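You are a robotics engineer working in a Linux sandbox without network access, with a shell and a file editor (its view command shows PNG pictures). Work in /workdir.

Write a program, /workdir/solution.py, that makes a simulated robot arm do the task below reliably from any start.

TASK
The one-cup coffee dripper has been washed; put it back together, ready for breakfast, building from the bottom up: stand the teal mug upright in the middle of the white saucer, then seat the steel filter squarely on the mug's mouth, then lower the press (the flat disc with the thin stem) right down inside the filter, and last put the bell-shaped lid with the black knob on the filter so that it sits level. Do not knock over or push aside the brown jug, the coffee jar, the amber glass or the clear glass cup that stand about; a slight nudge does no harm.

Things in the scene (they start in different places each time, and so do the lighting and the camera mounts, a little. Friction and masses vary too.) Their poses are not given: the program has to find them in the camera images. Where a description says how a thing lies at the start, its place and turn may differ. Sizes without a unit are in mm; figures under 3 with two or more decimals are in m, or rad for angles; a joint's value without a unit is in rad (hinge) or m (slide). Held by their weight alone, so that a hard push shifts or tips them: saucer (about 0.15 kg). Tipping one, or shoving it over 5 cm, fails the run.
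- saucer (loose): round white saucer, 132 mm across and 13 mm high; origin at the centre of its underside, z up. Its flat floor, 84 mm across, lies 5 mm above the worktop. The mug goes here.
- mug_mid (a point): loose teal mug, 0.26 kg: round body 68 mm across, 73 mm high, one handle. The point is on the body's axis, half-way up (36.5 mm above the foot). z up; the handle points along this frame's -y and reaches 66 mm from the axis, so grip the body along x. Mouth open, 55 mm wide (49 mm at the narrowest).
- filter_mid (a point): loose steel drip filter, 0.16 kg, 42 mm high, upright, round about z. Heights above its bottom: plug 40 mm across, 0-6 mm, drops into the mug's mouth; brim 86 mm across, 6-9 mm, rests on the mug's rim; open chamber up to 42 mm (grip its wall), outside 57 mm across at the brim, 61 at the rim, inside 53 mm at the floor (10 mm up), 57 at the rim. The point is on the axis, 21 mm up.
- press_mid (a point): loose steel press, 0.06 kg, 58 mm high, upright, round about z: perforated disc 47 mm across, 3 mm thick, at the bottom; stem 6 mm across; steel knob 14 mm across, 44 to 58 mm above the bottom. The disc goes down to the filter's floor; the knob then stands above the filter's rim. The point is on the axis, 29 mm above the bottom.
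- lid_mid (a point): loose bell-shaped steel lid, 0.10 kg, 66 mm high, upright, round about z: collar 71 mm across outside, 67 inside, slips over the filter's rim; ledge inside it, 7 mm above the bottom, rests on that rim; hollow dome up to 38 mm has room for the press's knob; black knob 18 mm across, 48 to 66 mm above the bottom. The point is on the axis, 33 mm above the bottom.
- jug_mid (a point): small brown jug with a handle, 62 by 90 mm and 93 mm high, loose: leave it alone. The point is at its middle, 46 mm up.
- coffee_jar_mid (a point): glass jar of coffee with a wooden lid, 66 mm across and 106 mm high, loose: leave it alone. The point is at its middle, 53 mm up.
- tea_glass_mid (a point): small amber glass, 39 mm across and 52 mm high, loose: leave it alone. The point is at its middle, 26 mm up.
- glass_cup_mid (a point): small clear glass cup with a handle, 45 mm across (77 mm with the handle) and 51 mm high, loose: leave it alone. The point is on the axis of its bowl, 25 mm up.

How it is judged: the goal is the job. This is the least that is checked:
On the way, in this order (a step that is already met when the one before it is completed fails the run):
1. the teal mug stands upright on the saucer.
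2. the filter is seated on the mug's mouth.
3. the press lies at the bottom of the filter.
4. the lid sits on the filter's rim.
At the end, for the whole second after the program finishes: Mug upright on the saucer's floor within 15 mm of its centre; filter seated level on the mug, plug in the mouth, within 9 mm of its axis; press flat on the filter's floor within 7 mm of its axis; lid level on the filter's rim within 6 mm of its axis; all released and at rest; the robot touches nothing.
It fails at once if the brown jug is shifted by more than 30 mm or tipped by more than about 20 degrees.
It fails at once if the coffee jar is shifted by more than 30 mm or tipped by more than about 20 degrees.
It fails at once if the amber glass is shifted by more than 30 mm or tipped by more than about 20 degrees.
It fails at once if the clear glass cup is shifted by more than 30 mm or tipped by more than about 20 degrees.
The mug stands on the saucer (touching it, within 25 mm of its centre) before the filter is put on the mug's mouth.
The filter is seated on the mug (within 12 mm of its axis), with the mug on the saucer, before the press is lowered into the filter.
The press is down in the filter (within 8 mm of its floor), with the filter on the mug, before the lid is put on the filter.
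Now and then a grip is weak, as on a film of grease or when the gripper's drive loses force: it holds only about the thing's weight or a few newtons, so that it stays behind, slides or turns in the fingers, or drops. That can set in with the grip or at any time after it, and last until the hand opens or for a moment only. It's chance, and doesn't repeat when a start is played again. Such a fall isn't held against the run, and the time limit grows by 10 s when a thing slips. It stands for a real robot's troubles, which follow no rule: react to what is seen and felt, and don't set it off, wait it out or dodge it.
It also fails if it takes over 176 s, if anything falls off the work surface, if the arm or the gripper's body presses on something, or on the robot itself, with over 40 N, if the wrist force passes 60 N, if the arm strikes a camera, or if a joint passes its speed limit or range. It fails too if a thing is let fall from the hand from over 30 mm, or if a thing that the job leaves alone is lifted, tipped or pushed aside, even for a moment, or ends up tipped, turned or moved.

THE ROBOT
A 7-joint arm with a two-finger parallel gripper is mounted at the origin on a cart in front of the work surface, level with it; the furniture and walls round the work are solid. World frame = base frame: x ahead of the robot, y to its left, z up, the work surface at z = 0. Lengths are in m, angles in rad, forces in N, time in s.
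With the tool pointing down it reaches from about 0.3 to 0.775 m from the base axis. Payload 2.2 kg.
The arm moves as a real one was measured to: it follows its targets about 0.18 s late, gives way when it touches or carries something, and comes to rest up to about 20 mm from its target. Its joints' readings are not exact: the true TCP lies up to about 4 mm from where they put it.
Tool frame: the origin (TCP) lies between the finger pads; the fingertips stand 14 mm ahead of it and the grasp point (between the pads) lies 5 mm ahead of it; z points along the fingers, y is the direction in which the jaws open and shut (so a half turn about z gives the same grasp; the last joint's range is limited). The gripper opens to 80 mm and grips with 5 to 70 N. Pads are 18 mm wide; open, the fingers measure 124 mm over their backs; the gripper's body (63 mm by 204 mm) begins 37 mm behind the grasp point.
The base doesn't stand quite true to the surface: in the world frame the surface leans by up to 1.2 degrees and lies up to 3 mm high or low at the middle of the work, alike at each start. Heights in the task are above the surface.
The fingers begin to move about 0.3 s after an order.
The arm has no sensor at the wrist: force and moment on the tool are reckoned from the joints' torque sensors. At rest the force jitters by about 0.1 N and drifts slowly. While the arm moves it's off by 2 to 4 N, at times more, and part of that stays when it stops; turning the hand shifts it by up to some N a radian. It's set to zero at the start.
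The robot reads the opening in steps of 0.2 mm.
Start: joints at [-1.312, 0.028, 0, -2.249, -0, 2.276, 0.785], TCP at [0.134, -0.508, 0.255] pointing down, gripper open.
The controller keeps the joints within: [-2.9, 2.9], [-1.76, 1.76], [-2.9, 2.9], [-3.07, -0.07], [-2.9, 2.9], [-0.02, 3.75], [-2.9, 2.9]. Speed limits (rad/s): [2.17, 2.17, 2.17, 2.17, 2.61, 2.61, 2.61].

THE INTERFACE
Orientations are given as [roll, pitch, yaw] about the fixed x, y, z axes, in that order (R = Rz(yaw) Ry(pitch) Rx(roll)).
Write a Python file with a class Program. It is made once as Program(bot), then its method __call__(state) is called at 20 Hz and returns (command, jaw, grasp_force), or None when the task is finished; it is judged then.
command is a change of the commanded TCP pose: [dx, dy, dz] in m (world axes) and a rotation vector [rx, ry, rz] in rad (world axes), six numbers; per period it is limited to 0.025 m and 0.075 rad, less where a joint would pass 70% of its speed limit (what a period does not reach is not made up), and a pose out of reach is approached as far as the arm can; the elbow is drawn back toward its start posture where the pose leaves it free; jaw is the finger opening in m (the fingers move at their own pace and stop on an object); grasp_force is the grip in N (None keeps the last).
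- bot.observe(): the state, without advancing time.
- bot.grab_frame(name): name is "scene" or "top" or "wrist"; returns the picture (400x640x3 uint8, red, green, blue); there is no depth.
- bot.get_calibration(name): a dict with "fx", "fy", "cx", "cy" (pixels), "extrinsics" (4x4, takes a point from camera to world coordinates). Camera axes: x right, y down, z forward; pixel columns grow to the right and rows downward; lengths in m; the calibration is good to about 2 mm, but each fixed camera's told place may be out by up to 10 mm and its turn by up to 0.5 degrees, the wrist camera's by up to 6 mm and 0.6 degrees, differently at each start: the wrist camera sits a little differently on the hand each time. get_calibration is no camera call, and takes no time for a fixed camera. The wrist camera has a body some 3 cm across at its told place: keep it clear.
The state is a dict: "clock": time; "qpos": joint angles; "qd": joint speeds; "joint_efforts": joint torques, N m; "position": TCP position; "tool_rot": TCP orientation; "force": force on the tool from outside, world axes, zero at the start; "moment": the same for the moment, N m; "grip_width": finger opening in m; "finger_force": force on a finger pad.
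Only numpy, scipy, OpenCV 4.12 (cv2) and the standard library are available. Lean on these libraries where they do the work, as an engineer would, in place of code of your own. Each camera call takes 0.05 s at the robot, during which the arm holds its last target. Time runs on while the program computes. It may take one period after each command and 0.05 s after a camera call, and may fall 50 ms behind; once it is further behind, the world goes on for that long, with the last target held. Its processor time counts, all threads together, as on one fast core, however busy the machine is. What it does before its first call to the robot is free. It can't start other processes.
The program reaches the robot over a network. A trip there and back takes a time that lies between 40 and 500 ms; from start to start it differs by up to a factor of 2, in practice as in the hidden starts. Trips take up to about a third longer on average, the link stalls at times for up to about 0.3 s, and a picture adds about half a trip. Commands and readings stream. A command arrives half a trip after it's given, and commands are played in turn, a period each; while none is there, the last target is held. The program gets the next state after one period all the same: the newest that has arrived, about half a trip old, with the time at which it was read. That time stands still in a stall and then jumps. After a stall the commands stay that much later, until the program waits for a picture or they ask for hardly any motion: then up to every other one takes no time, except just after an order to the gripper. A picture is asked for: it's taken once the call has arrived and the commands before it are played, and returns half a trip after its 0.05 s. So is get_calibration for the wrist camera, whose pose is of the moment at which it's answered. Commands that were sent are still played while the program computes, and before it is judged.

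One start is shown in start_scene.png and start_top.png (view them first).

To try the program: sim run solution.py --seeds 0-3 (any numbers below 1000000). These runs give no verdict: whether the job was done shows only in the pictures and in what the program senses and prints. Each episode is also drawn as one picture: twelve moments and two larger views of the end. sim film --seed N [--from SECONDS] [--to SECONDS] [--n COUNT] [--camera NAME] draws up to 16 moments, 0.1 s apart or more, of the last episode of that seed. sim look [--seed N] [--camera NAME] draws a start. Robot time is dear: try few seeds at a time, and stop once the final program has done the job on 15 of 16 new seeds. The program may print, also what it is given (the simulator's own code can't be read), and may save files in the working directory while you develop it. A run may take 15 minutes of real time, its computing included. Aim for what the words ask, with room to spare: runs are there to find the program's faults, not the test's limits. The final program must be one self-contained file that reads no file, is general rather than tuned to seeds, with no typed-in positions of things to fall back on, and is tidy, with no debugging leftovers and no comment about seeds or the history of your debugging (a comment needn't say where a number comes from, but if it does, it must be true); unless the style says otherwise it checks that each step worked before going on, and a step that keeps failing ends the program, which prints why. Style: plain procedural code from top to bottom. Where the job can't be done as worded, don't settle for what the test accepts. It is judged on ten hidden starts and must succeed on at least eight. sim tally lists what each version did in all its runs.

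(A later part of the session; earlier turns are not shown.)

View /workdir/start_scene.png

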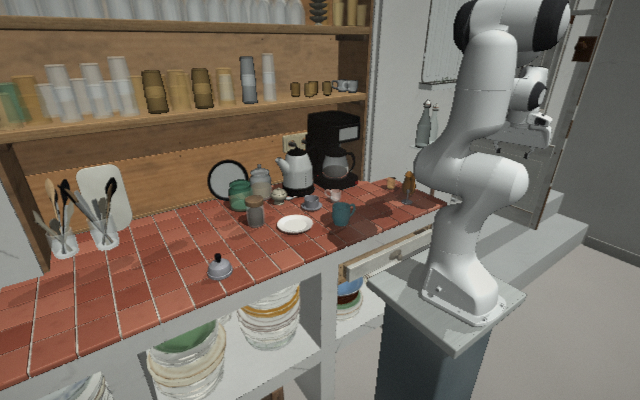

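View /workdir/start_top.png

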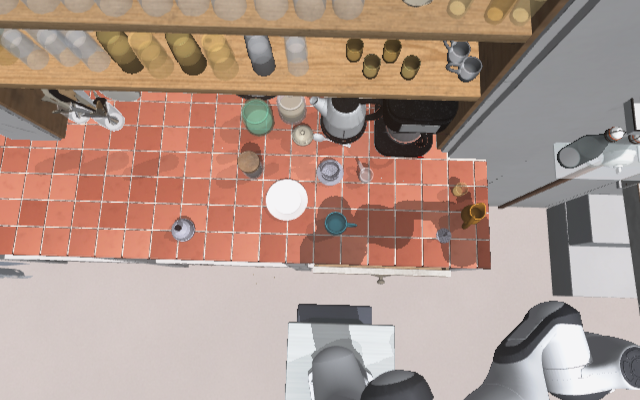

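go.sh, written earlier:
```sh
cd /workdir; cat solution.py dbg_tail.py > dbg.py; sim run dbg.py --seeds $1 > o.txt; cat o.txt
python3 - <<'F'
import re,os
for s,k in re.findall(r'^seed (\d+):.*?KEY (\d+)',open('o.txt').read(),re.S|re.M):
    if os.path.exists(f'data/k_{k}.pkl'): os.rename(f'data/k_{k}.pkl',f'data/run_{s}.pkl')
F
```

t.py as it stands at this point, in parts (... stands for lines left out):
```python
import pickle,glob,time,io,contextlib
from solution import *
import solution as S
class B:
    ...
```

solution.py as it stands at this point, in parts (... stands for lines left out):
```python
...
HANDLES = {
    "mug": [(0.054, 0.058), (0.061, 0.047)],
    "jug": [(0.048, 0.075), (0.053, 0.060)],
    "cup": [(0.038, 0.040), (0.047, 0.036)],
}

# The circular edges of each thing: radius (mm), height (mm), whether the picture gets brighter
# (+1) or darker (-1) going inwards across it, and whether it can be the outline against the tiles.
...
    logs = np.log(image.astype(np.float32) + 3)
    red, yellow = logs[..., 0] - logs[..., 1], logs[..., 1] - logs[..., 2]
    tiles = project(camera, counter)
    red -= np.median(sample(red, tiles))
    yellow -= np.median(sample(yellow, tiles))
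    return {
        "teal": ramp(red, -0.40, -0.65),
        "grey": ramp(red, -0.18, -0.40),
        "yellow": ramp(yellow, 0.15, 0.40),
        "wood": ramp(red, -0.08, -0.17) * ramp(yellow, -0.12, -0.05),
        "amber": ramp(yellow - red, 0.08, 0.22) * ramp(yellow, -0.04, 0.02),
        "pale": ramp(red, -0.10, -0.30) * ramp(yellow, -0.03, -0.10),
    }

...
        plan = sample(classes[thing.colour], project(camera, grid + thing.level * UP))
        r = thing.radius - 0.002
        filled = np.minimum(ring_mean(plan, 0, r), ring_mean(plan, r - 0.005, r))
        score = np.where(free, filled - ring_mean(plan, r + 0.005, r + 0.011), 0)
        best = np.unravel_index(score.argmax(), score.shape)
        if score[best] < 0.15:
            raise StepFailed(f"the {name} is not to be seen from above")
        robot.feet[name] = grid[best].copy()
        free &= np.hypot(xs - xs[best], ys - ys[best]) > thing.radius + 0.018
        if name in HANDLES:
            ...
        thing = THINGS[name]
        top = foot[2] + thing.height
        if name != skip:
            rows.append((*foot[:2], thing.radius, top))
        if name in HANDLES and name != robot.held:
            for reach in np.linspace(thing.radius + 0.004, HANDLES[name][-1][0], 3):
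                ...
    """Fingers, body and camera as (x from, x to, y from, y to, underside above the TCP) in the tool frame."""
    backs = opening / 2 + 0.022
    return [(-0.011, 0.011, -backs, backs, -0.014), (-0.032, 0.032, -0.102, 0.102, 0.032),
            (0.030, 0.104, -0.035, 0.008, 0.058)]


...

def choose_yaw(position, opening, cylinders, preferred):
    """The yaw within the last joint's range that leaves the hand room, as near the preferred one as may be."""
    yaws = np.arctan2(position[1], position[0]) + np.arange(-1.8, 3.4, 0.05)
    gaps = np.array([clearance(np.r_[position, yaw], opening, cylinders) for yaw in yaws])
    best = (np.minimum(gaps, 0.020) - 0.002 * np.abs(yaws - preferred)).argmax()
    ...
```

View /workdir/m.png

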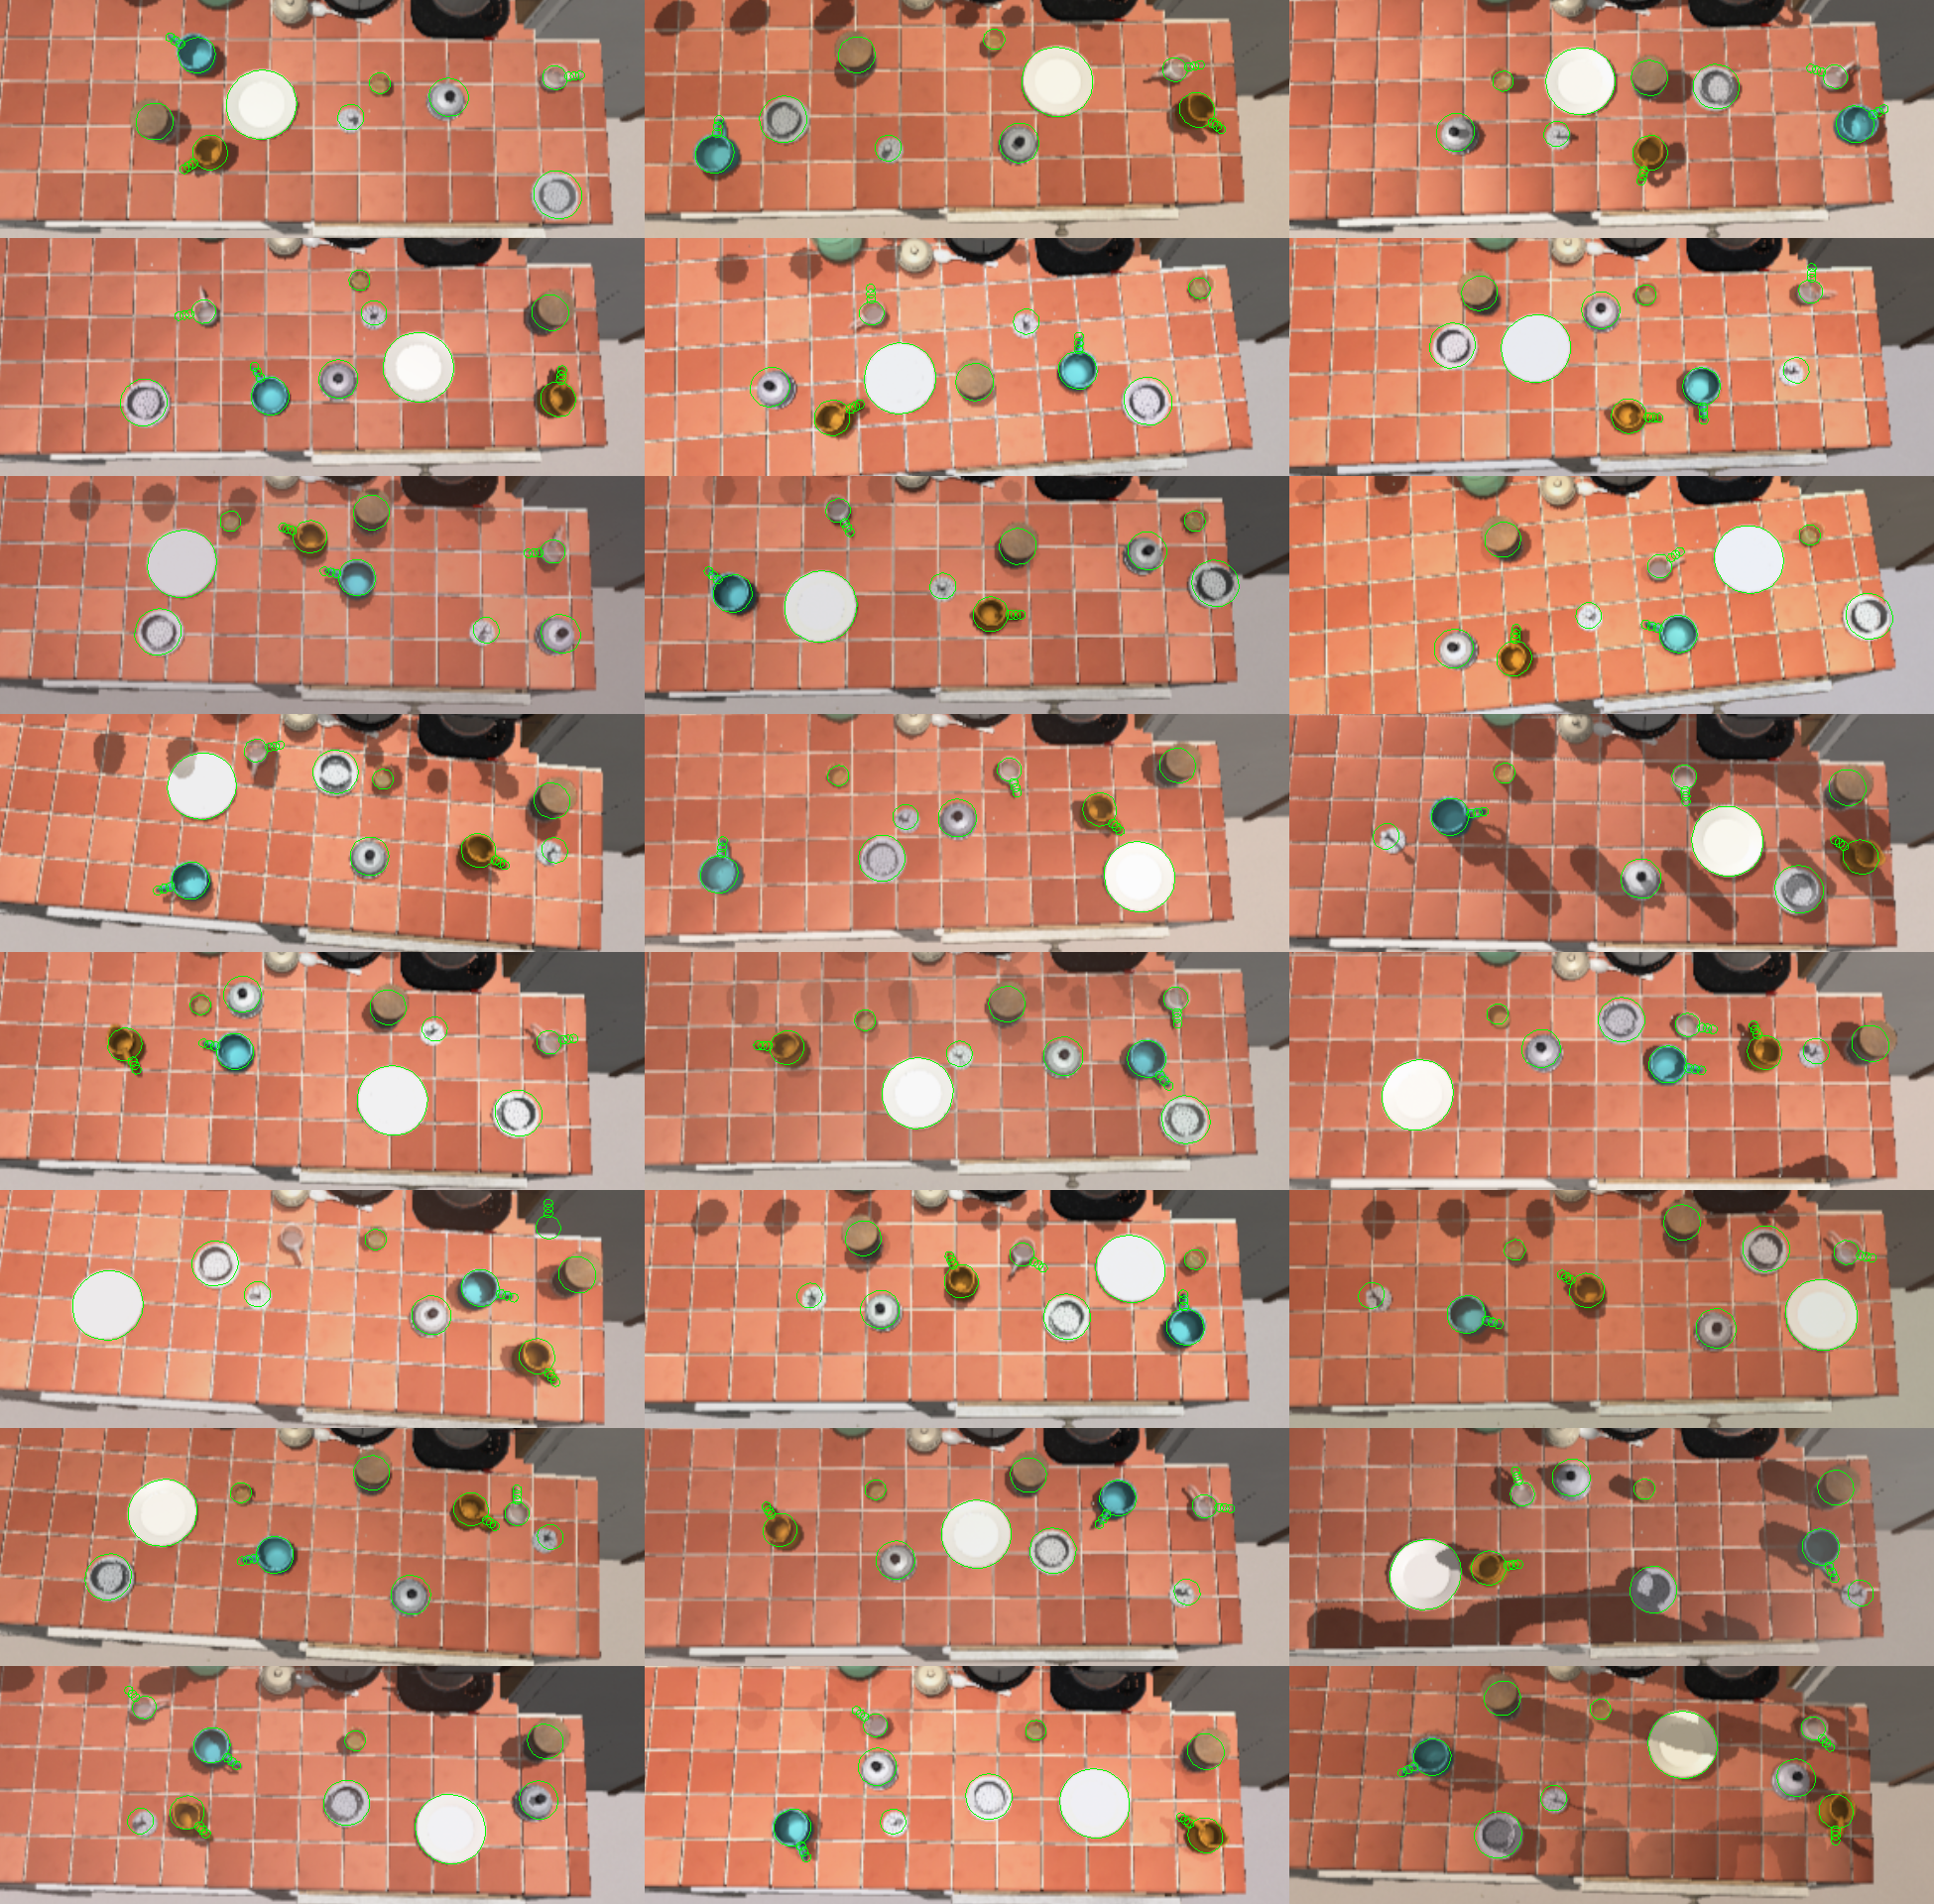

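```bash
cd /workdir; python3 - <<'E'
s=open('solution.py').read()
def R(a,b):
    global s
    assert s.count(a)==1,a
    s=s.replace(a,b)
R('''    "cup": [(0.038, 0.040), (0.047, 0.036)],
}
''','''}
CUP_REACH = 0.055  # the clear cup's handle is too faint to see, so it is given room all round
''')
R("rows.append((*foot[:2], thing.radius, top))","rows.append((*foot[:2], CUP_REACH if name == \"cup\" else thing.radius, top))")
R('''    red -= np.median(sample(red, tiles))
''','''    red = red / np.median(sample(red, tiles)) - 1
''')
R('ramp(red, -0.40, -0.65)','ramp(red, -0.85, -1.35)')
R('ramp(red, -0.18, -0.40)','ramp(red, -0.38, -0.82)')
R('ramp(red, -0.08, -0.17)','ramp(red, -0.17, -0.35)')
R('ramp(yellow - red, 0.08, 0.22)','ramp(yellow - red / 2, 0.08, 0.22)')
R('ramp(red, -0.10, -0.30)','ramp(red, -0.21, -0.60)')
R('filled - ring_mean(plan, r + 0.005, r + 0.011), 0)','filled - 1.3 * ring_mean(plan, r + 0.006, r + 0.014), 0)')
R('score[best] < 0.15','score[best] < 0.1')
R('(0.030, 0.104, -0.035, 0.008, 0.058)','(0.065, 0.101, -0.032, 0.004, 0.060)')
R('np.arange(-1.8, 3.4, 0.05)','np.arange(-1.95, 3.52, 0.05)')
open('solution.py','w').write(s)
E
sed 's/        robot.feet\[name\] = grid\[best\].copy()/&; print(name,"%.2f"%score[best],(grid[best,][0][:2] if 0 else grid[best][:2]*1000).round(),end=" ")/' solution.py > s2.py; sed 's/from solution/from s2/' t.py > t2.py; python3 t2.py | cut -c1-330; bash go.sh 4
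```

```text
mug 0.78 [634. 304.] saucer 0.89 [548. 188.] filter 0.87 [ 378. -348.] lid 0.91 [ 554. -156.] press 0.89 [518.  22.] jug 0.86 [450. 274.] jar 0.98 [504. 372.] glass 0.85 [582. -32.] cup 0.57 [ 594. -358.] 00 1.78 yaw 3.45 gap 10.7 | yaw 0.01 gap 60.2 | yaw -0.01 gap 35.1 | yaw 0.03 gap 19.9 | yaw -0.02 gap 34.0 | 
mug 0.78 [420. 508.] saucer 0.89 [ 548. -106.] filter 0.88 [484. 396.] lid 0.90 [430. -30.] press 0.89 [426. 204.] jug 0.75 [ 480. -344.] jar 0.97 [590. 256.] glass 0.73 [626.  10.] cup 0.50 [ 560. -316.] 01 1.67 yaw -0.02 gap 15.0 | yaw -0.56 gap 20.3 | yaw -0.00 gap 33.1 | yaw -0.02 gap 46.5 | yaw 0.01 gap 26.0 | 
mug 0.79 [ 474. -382.] saucer 0.90 [582. 124.] filter 0.91 [ 558. -134.] lid 0.93 [484. 352.] press 0.90 [474. 166.] jug 0.86 [432.  -4.] jar 0.98 [568.  -8.] glass 0.73 [582. 266.] cup 0.77 [ 570. -358.] 02 1.77 yaw -0.43 gap 11.4 | yaw 0.66 gap 20.6 | yaw -0.01 gap 31.5 | yaw -0.02 gap 48.3 | yaw 0.61 gap 22.1 | 
mug 0.95 [422. 154.] saucer 0.89 [ 478. -120.] filter 0.88 [416. 388.] lid 0.85 [452.  30.] press 0.93 [576. -40.] jug 0.79 [ 410. -362.] jar 0.98 [ 564. -354.] glass 0.81 [642. -14.] cup 0.54 [586. 282.] 03 1.75 yaw 0.05 gap 15.0 | yaw 0.00 gap 68.2 | yaw 0.13 gap 23.9 | yaw 0.02 gap 22.0 | yaw 0.00 gap 27.0 | 
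mug 0.92 [ 472. -140.] saucer 0.90 [490. 180.] filter 0.90 [ 410. -262.] lid 0.90 [486. 408.] press 0.88 [570. -58.] jug 0.82 [420. 296.] jar 0.98 [462.  44.] glass 0.66 [ 608. -380.] cup 0.52 [610. 220.] 04 1.80 yaw 0.01 gap 15.0 | yaw 0.23 gap 22.4 | yaw 0.25 gap 18.7 | yaw 0.20 gap 23.8 | yaw 1.35 gap 14.4 | 
mug 0.92 [ 440. -102.] saucer 0.87 [532. 202.] filter 0.85 [540. 356.] lid 0.87 [592.  76.] press 0.82 [ 464. -278.] jug 0.84 [390.  32.] jar 0.95 [626. 296.] glass 0.66 [620. -10.] cup 0.56 [ 614. -320.] 05 1.83 yaw -0.18 gap 15.0 | yaw -0.02 gap 21.5 | yaw 0.01 gap 40.2 | yaw 0.33 gap 21.1 | yaw 0.01 gap 27.0 | 
mug 0.81 [520. -12.] saucer 0.87 [548. 320.] filter 0.90 [414. 352.] lid 0.84 [ 426. -384.] press 0.89 [ 430. -250.] jug 0.56 [592.  76.] jar 0.95 [638. -36.] glass 0.65 [626. 230.] cup 0.44 [ 582. -378.] 06 1.49 yaw 0.68 gap 9.6 | yaw 0.00 gap 53.0 | yaw 0.02 gap 23.0 | yaw 0.02 gap 37.0 | yaw -0.02 gap 34.0 | 
mug 0.79 [496. 454.] saucer 0.89 [478. 306.] filter 0.63 [ 510. -414.] lid 0.90 [ 568. -292.] press 0.89 [508.  82.] jug 0.86 [452.  -2.] jar 0.98 [574. -52.] glass 0.71 [ 626. -384.] cup 0.66 [652. 274.] 07 1.40 yaw 0.39 gap 15.0 | yaw 0.27 gap 20.7 | yaw 1.06 gap 23.7 | yaw 0.58 gap 20.1 | yaw 0.02 gap 34.0 | 
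mug 0.92 [422. -62.] saucer 0.89 [ 556. -216.] filter 0.67 [ 422. -416.] lid 0.90 [438. 344.] press 0.86 [476.  94.] jug 0.85 [406. 234.] jar 0.90 [624. 236.] glass 0.74 [ 584. -330.] cup 0.50 [556. -44.] 08 1.48 yaw 0.75 gap 15.0 | yaw 0.02 gap 61.1 | yaw 0.34 gap 20.7 | yaw 0.72 gap 21.6 | yaw 0.28 gap 20.8 | 
mug 0.90 [400. 308.] saucer 0.91 [588. 316.] filter 0.81 [630.  64.] lid 0.84 [472. -12.] press 0.88 [ 508. -350.] jug 0.86 [ 492. -206.] jar 0.98 [ 592. -334.] glass 0.71 [622. -28.] cup 0.62 [658. 216.] 09 1.57 yaw -0.74 gap 15.0 | yaw 3.45 gap 14.0 | yaw -0.30 gap 9.4 | yaw 0.02 gap 61.4 | yaw -0.61 gap 20.8 | 
mug 0.81 [432. 492.] saucer 0.93 [ 410. -276.] filter 0.89 [454. 202.] lid 0.86 [524.  60.] press 0.85 [530. 156.] jug 0.75 [ 526. -200.] jar 0.96 [ 604. -346.] glass 0.86 [616. 284.] cup 0.52 [616. -40.] 10 1.45 yaw 0.00 gap 15.0 | yaw -0.03 gap 21.3 | yaw -0.61 gap 20.6 | yaw 0.01 gap 28.4 | yaw 0.01 gap 28.0 | 
mug 0.83 [530. 356.] saucer 0.89 [ 502. -150.] filter 0.88 [ 412. -274.] lid 0.92 [424.  10.] press 0.96 [494. 472.] jug 0.57 [ 468. -380.] jar 0.97 [ 590. -356.] glass 0.71 [618. 264.] cup 0.67 [614. -68.] 11 1.42 yaw -0.96 gap 15.0 | yaw -0.29 gap 20.7 | yaw -0.49 gap 20.1 | yaw 0.02 gap 67.7 | yaw 0.01 gap 34.0 | 
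mug 0.88 [532. 220.] saucer 0.91 [454. -74.] filter 0.94 [ 432. -304.] lid 0.91 [644. 212.] press 0.93 [ 586. -150.] jug 0.66 [538. 422.] jar 0.98 [616. -60.] glass 0.79 [624. 292.] cup 0.47 [ 566. -366.] 12 1.72 yaw 0.89 gap 15.0 | yaw -0.01 gap 43.0 | yaw 0.60 gap 3.4 | yaw 3.02 gap 18.4 | yaw -0.01 gap 27.8 | 
mug 0.92 [ 504. -250.] saucer 0.86 [458. 164.] filter 0.94 [ 396. -318.] lid 0.90 [ 516. -102.] press 0.91 [524.  86.] jug 0.67 [540. 398.] jar 0.95 [606.  -2.] glass 0.87 [594. 262.] cup 0.51 [ 620. -316.] 13 1.69 yaw 0.19 gap 15.0 | yaw 0.07 gap 20.8 | yaw -0.04 gap 20.2 | yaw 0.00 gap 22.0 | yaw -0.01 gap 34.0 | 
mug 0.91 [524. -30.] saucer 0.93 [474. 430.] filter 0.81 [614.  56.] lid 0.92 [554. 200.] press 0.84 [ 552. -300.] jug 0.81 [ 544. -202.] jar 0.99 [ 558. -388.] glass 0.92 [620. 284.] cup 0.55 [600. -68.] 14 1.55 yaw -0.96 gap 7.8 | yaw 0.59 gap 9.9 | yaw 1.55 gap 20.4 | yaw -0.00 gap 43.0 | yaw -0.01 gap 34.0 | 
mug 0.80 [ 552. -210.] saucer 0.91 [490. 470.] filter 0.89 [576. 274.] lid 0.82 [ 498. -126.] press 0.89 [520. 190.] jug 0.42 [ 432. -310.] jar 0.91 [ 580. -378.] glass 0.53 [636. -20.] cup 0.35 [622. 136.] 15 1.82 yaw 1.19 gap 15.0 | yaw 1.19 gap 24.4 | yaw 0.10 gap 21.2 | yaw 0.00 gap 22.0 | yaw 0.01 gap 34.0 | 
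mug 0.80 [ 450. -338.] saucer 0.94 [ 572. -252.] filter 0.88 [ 474. -126.] lid 0.90 [486. 218.] press 0.88 [514. 352.] jug 0.89 [534.  70.] jar 0.98 [614. 250.] glass 0.76 [ 580. -368.] cup 0.53 [592. -44.] 16 1.75 yaw 0.01 gap 15.0 | yaw -0.01 gap 30.2 | yaw 0.00 gap 23.0 | yaw -0.48 gap 22.3 | yaw 0.64 gap 16.7 | 
mug 0.74 [472. 328.] saucer 0.93 [ 464. -314.] filter 0.92 [ 586. -216.] lid 0.76 [ 436. -116.] press 0.90 [512. 502.] jug 0.64 [508. 112.] jar 0.94 [626. -60.] glass 0.67 [592. 244.] cup 0.50 [ 574. -360.] 17 1.74 yaw 0.81 gap 15.0 | yaw 2.70 gap 15.0 | yaw -0.02 gap 39.0 | yaw -0.01 gap 59.1 | yaw 0.01 gap 34.0 | 
mug 0.92 [478. 162.] saucer 0.89 [556. 386.] filter 0.86 [424. 468.] lid 0.92 [420. -88.] press 0.92 [ 542. -338.] jug 0.78 [ 580. -190.] jar 0.98 [636.  -6.] glass 0.82 [596. 236.] cup 0.59 [ 586. -282.] 18 1.81 yaw -0.87 gap 15.0 | yaw -0.02 gap 53.0 | yaw 0.89 gap 5.2 | yaw -0.01 gap 82.8 | yaw 0.01 gap 34.0 | 
mug 0.86 [ 600. -212.] saucer 0.88 [542.  50.] filter 0.92 [506. -92.] lid 0.90 [486. 198.] press 0.92 [ 426. -332.] jug 0.63 [538. 408.] jar 0.96 [638. -46.] glass 0.87 [624. 240.] cup 0.59 [ 588. -376.] 19 1.82 yaw 2.86 gap 15.0 | yaw -0.58 gap 18.9 | yaw -0.01 gap 66.0 | yaw -0.01 gap 47.4 | yaw -0.01 gap 27.0 | 
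mug 0.46 [ 486. -346.] saucer 0.91 [456. 384.] filter 0.85 [418. -40.] lid 0.90 [630. 110.] press 0.90 [ 402. -416.] jug 0.80 [458. 258.] jar 0.88 [ 594. -374.] glass 0.82 [608. -26.] cup 0.69 [600. 202.] 20 1.81 yaw 0.23 gap 15.0 | yaw 0.00 gap 69.6 | yaw 0.20 gap 16.0 | yaw 2.72 gap 5.6 | yaw 0.75 gap 21.4 | 
mug 0.76 [596. 264.] saucer 0.92 [ 454. -188.] filter 0.93 [496.  10.] lid 0.93 [ 506. -342.] press 0.89 [452. 390.] jug 0.50 [466. 300.] jar 0.95 [ 610. -352.] glass 0.67 [614.  -4.] cup 0.53 [672. 400.] 21 1.80 yaw 0.47 gap 15.0 | yaw 0.02 gap 42.0 | yaw -1.04 gap 21.6 | yaw 0.51 gap 21.1 | yaw 0.01 gap 27.0 | 
mug 0.87 [432. 378.] saucer 0.88 [ 488. -180.] filter 0.94 [496.  20.] lid 0.88 [548. 228.] press 0.86 [446. 196.] jug 0.64 [ 422. -372.] jar 0.97 [ 574. -374.] glass 0.77 [622. -68.] cup 0.48 [632. 236.] 22 1.80 yaw 0.07 gap 15.0 | yaw -0.01 gap 52.6 | yaw 0.01 gap 34.9 | yaw 0.09 gap 18.4 | yaw -0.00 gap 34.0 | 
mug 0.81 [536. 364.] saucer 0.91 [ 580. -100.] filter 0.93 [398. 240.] lid 0.94 [ 512. -306.] press 0.88 [466. 140.] jug 0.63 [ 450. -376.] jar 0.98 [644. 238.] glass 0.88 [638.  58.] cup 0.59 [ 612. -348.] 23 1.81 yaw -0.60 gap 15.0 | yaw -0.11 gap 22.8 | yaw -0.01 gap 38.5 | yaw 0.36 gap 19.3 | yaw 2.48 gap 25.2 | 
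[[-5.57568761e-03  1.47725531e-05  0.00000000e+00 -4.98953405e-04]
 [-1.66751289e-05 -6.02277686e-03  5.42101086e-19 -2.80169270e-04]
 [-2.27718068e-03  7.93236993e-06  0.00000000e+00 -4.15496980e-04]
 [ 0.00000000e+00  0.00000000e+00  0.00000000e+00  0.00000000e+00]] 0.10191833700000075
(array([ 0.49948813,  0.17492416, -0.00447226]), np.float64(0.9833333333333333)) 0.08903406199999608
seed 4: ran (96.6 s, 0.91 s of it while the program computed)
  peaks (forces smoothed over 0.04 s; joint_speed as a share of its limit): {'wrist_N': 6.64, 'joint_speed': 0.65}
  printed:
    KEY 2918542131
    0.0 yaw -0.59 gap 15.0
    0.0 yaw -0.61 gap 48.8
    5.9    cal [-0.6 -0.3 -0.5]
    6.1    fit saucer [500.  176.3  -4.4] d [10.  -3.7 -4.4] 0.98
    6.1 yaw -0.59 gap 15.0
    8.6    fit mug [ 482.5 -147.    -6.4] d [ 0.5 -3.3 -2. ] 0.70
    8.6 yaw -0.60 gap 15.0
    10.6    fit mug [ 482.9 -146.2   -6.6] d [ 0.4  0.8 -0.2] 0.70
    15.3    fit mug [ 484.1 -146.6    0.3] d [-2.7  0.9 -2.4] 0.74
    15.3 hang [ 0.   0.  56.3] [-2.8  0.8 58.7] 0.7358490566037735
    15.3 yaw -0.81 gap 12.7
    20.1    fit mug [502.6 176.8  22.2] d [-0.3 -0.   0.1] 0.72
    20.1 hang [-2.8  0.8 58.7] [-3.   1.  58.6] 0.7169811320754716
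    24.1 touched False high -2.1504062063078253 [-1.  -0.5 -7.8 -1.8  4.1  0.4]
    27.4    fit mug [502.8 175.   -0.1] d [ 2.8 -1.3 -0.6] 0.62
    27.4 seated mug [ 2.8 -1.3 -0.6]
    27.4 yaw -0.81 gap 105.1
    30.6    fit filter [ 420.3 -270.3   -9. ] d [ 0.3 -4.6 -4.6] 0.79
    30.6 yaw -0.82 gap 102.5
    32.6    fit filter [ 421.7 -267.9   -7.6] d [1.4 2.4 1.5] 0.78
    40.1    fit filter [ 422.3 -267.1    6.7] d [-3.4  3.4  1.7] 0.43
    40.1 hang [ 0.   0.  32.2] [-4.8  0.2 30.5] 0.4263565891472868
    40.1 yaw -0.82 gap 14.0
    45.4    fit filter [503.9 175.3  89.3] d [0.1 0.  0.4] 0.43
    45.4 hang [-4.8  0.2 30.5] [-4.8  0.1 30.1] 0.4251968503937008
    48.8 touched True high 1.4062606096608143 [ -1.5  -0.5 -11.4  -2.1   5.2  -0.2]
    51.9    fit filter [504.7 174.5  66.3] d [ 1.9 -0.5 -0.7] 0.64
    51.9 seated filter [ 1.9 -0.5 -0.7]
    51.9 yaw 0.29 gap 16.7
    54.2    fit press [582.1 -64.9  -5.6] d [ 2.1 -3.3 -1.2] 0.91
    54.2 yaw 0.34 gap 17.0
    56.7    fit press [581.6 -63.5  -6.5] d [-0.5  1.4 -0.9] 0.85
    61.3    fit press [587.  -64.8   7.4] d [-0.3 -0.6  0.2] 0.87
    61.3 hang [ 0.   0.  57.5] [-0.5  0.5 57.3] 0.8709677419354839
    61.3 yaw -0.82 gap 11.0
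    64.6    fit press [503.9 171.3 124.8] d [ 1.5 -1.   2. ] 0.41
    64.6 hang [-0.5  0.5 57.3] [ 1.2  0.1 55.3] 0.4098360655737705
    69.0 touched True high 1.5809539783329385 [ -2.7  -0.8 -11.6   0.2   5.9  -0.5]
    72.0    fit filter [504.9 173.9  65.9] d [ 0.2 -0.6 -0.4] 0.62
    72.0 seated press [0. 0. 0.]
    72.0 yaw -1.27 gap 24.0
    75.2    fit lid [497.3 405.3  -1.7] d [1.3 1.  2.7] 0.98
    75.2 yaw -1.27 gap 24.6
    77.0    fit lid [495.9 406.3  -1.4] d [-1.4  1.   0.3] 0.95
    84.1    fit lid [500.  409.7  13.3] d [0.1 0.2 0.5] 1.00
    84.1 hang [ 0.   0.  62.4] [-0.1 -0.2 61.8] 1.0
    84.1 yaw -0.82 gap 15.6
    86.8    fit lid [503.9 172.  145.6] d [-0.   0.2 -0.1] 0.85
    86.8 hang [-0.1 -0.2 61.8] [-0.3 -0.3 62. ] 0.8461538461538461
    92.3 touched True high 2.5727993326314644 [ -1.7  -0.8 -11.3  -3.9   3.3   1.1]
    95.2    fit lid [502.6 176.7  99.2] d [-2.3  2.8 -1.6] 0.71
    95.2 seated lid [-2.3  2.8 -1.6]
    95.2 The dripper is assembled.
seed 4 drawn, picture: /workdir/pics/film_28_4.png
1 run
```

View /workdir/pics/film_28_4.png

```bash
cd /workdir; cat > show.py <<'E'
import pickle,sys
from solution import *
L=pickle.load(open(f'data/run_{sys.argv[1]}.pkl','rb'))
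V=[]
sel=[int(a) for a in sys.argv[2:]] or range(len(L['fits']))
for k in sel:
    name,i,cam,tool,guess,reach,r,held=L['fits'][k]
    foot=r[0][:3];s=1.5 if len(sel)>6 else 3
    v=cv2.resize(L['pics'][i][1][...,::-1],None,fx=s,fy=s,interpolation=cv2.INTER_CUBIC)
    v=(255*(v/255)**.8).astype('u1')
    pts=visible_edges(name,foot,cam)[0];px=project(cam,foot+pts)
    for p in px: cv2.circle(v,tuple(((p+.5)*s).astype(int)),1 if s>2 else 0,(0,255,0),-1)
    n=140;c=np.clip(px.mean(0).astype(int),n,(640-n,400-n))
    v=v[int((c[1]-n)*s):,int((c[0]-n)*s):][:int(2*n*s),:int(2*n*s)].copy()
    cv2.putText(v,'%d %s %.1fs %.2f'%(k,name,L['pics'][i][2]['clock'],r[1]),(3,15),0,.5,(255,255,255));V.append(v)
w=5 if len(sel)>6 else 2
while len(V)%w:V.append(V[0]*0)
cv2.imwrite('m.png',np.vstack([np.hstack(V[i:i+w]) for i in range(0,len(V),w)]))
E
cat > plot.py <<'E'
import pickle,sys,cv2,numpy as np
from scipy.spatial.transform import Rotation as Ro
L=pickle.load(open(f'data/run_{sys.argv[1]}.pkl','rb'))['log']
t=np.array([l[0]['clock'] for l in L]);a,b=(float(sys.argv[2]),float(sys.argv[3])) if len(sys.argv)>2 else (0,t[-1])
P=np.array([l[0]['position'] for l in L]);T=np.array([l[1] for l in L]);F=np.array([l[0]['force'] for l in L])
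E=np.array([np.degrees((Ro.from_euler('xyz',l[0]['tool_rot'])*Ro.from_euler('xyz',[np.pi,0,l[1][3]]).inv()).as_rotvec()) for l in L])
rows=[('err mm',(P-T[:,:3])*1000,-8,8,2),('rot deg',E,-2,2,.5),('z',np.c_[T[:,2],P[:,2]]*1000,0,260,20),('F',F,-10,20,5),('width,ff',np.array([(l[0]['grip_width']*1000,l[0]['finger_force']) for l in L]),0,90,10)]
W,H=1900,280;O=[]
for n,Y,lo,hi,g in rows:
    im=np.full((H,W,3),255,'u1')
    for v in np.arange(lo,hi,g):
        y=int((hi-v)/(hi-lo)*H);cv2.line(im,(0,y),(W,y),(150,)*3 if v==0 else (225,)*3);cv2.putText(im,'%g'%v,(0,y),0,.4,(0,0,0))
    for v in np.arange(np.ceil(a),b,1 if b-a<50 else 5):
        x=int((v-a)/(b-a)*W);cv2.line(im,(x,0),(x,H),(225,)*3);cv2.putText(im,'%g'%v,(x,H-3),0,.4,(0,0,0))
    for y,c in zip(Y.T,((0,0,255),(0,160,0),(255,0,0))):
        cv2.polylines(im,[np.c_[(t-a)/(b-a)*W,np.clip((hi-y)/(hi-lo)*H,-5,H+5)].astype(int)],0,c,1,cv2.LINE_AA)
    cv2.putText(im,n,(40,15),0,.5,(0,0,0));im[-1]=0;O.append(im)
cv2.imwrite('p.png',np.vstack(O))
E
python3 show.py 4; python3 plot.py 4 50 96
```

View /workdir/m.png

View /workdir/p.png

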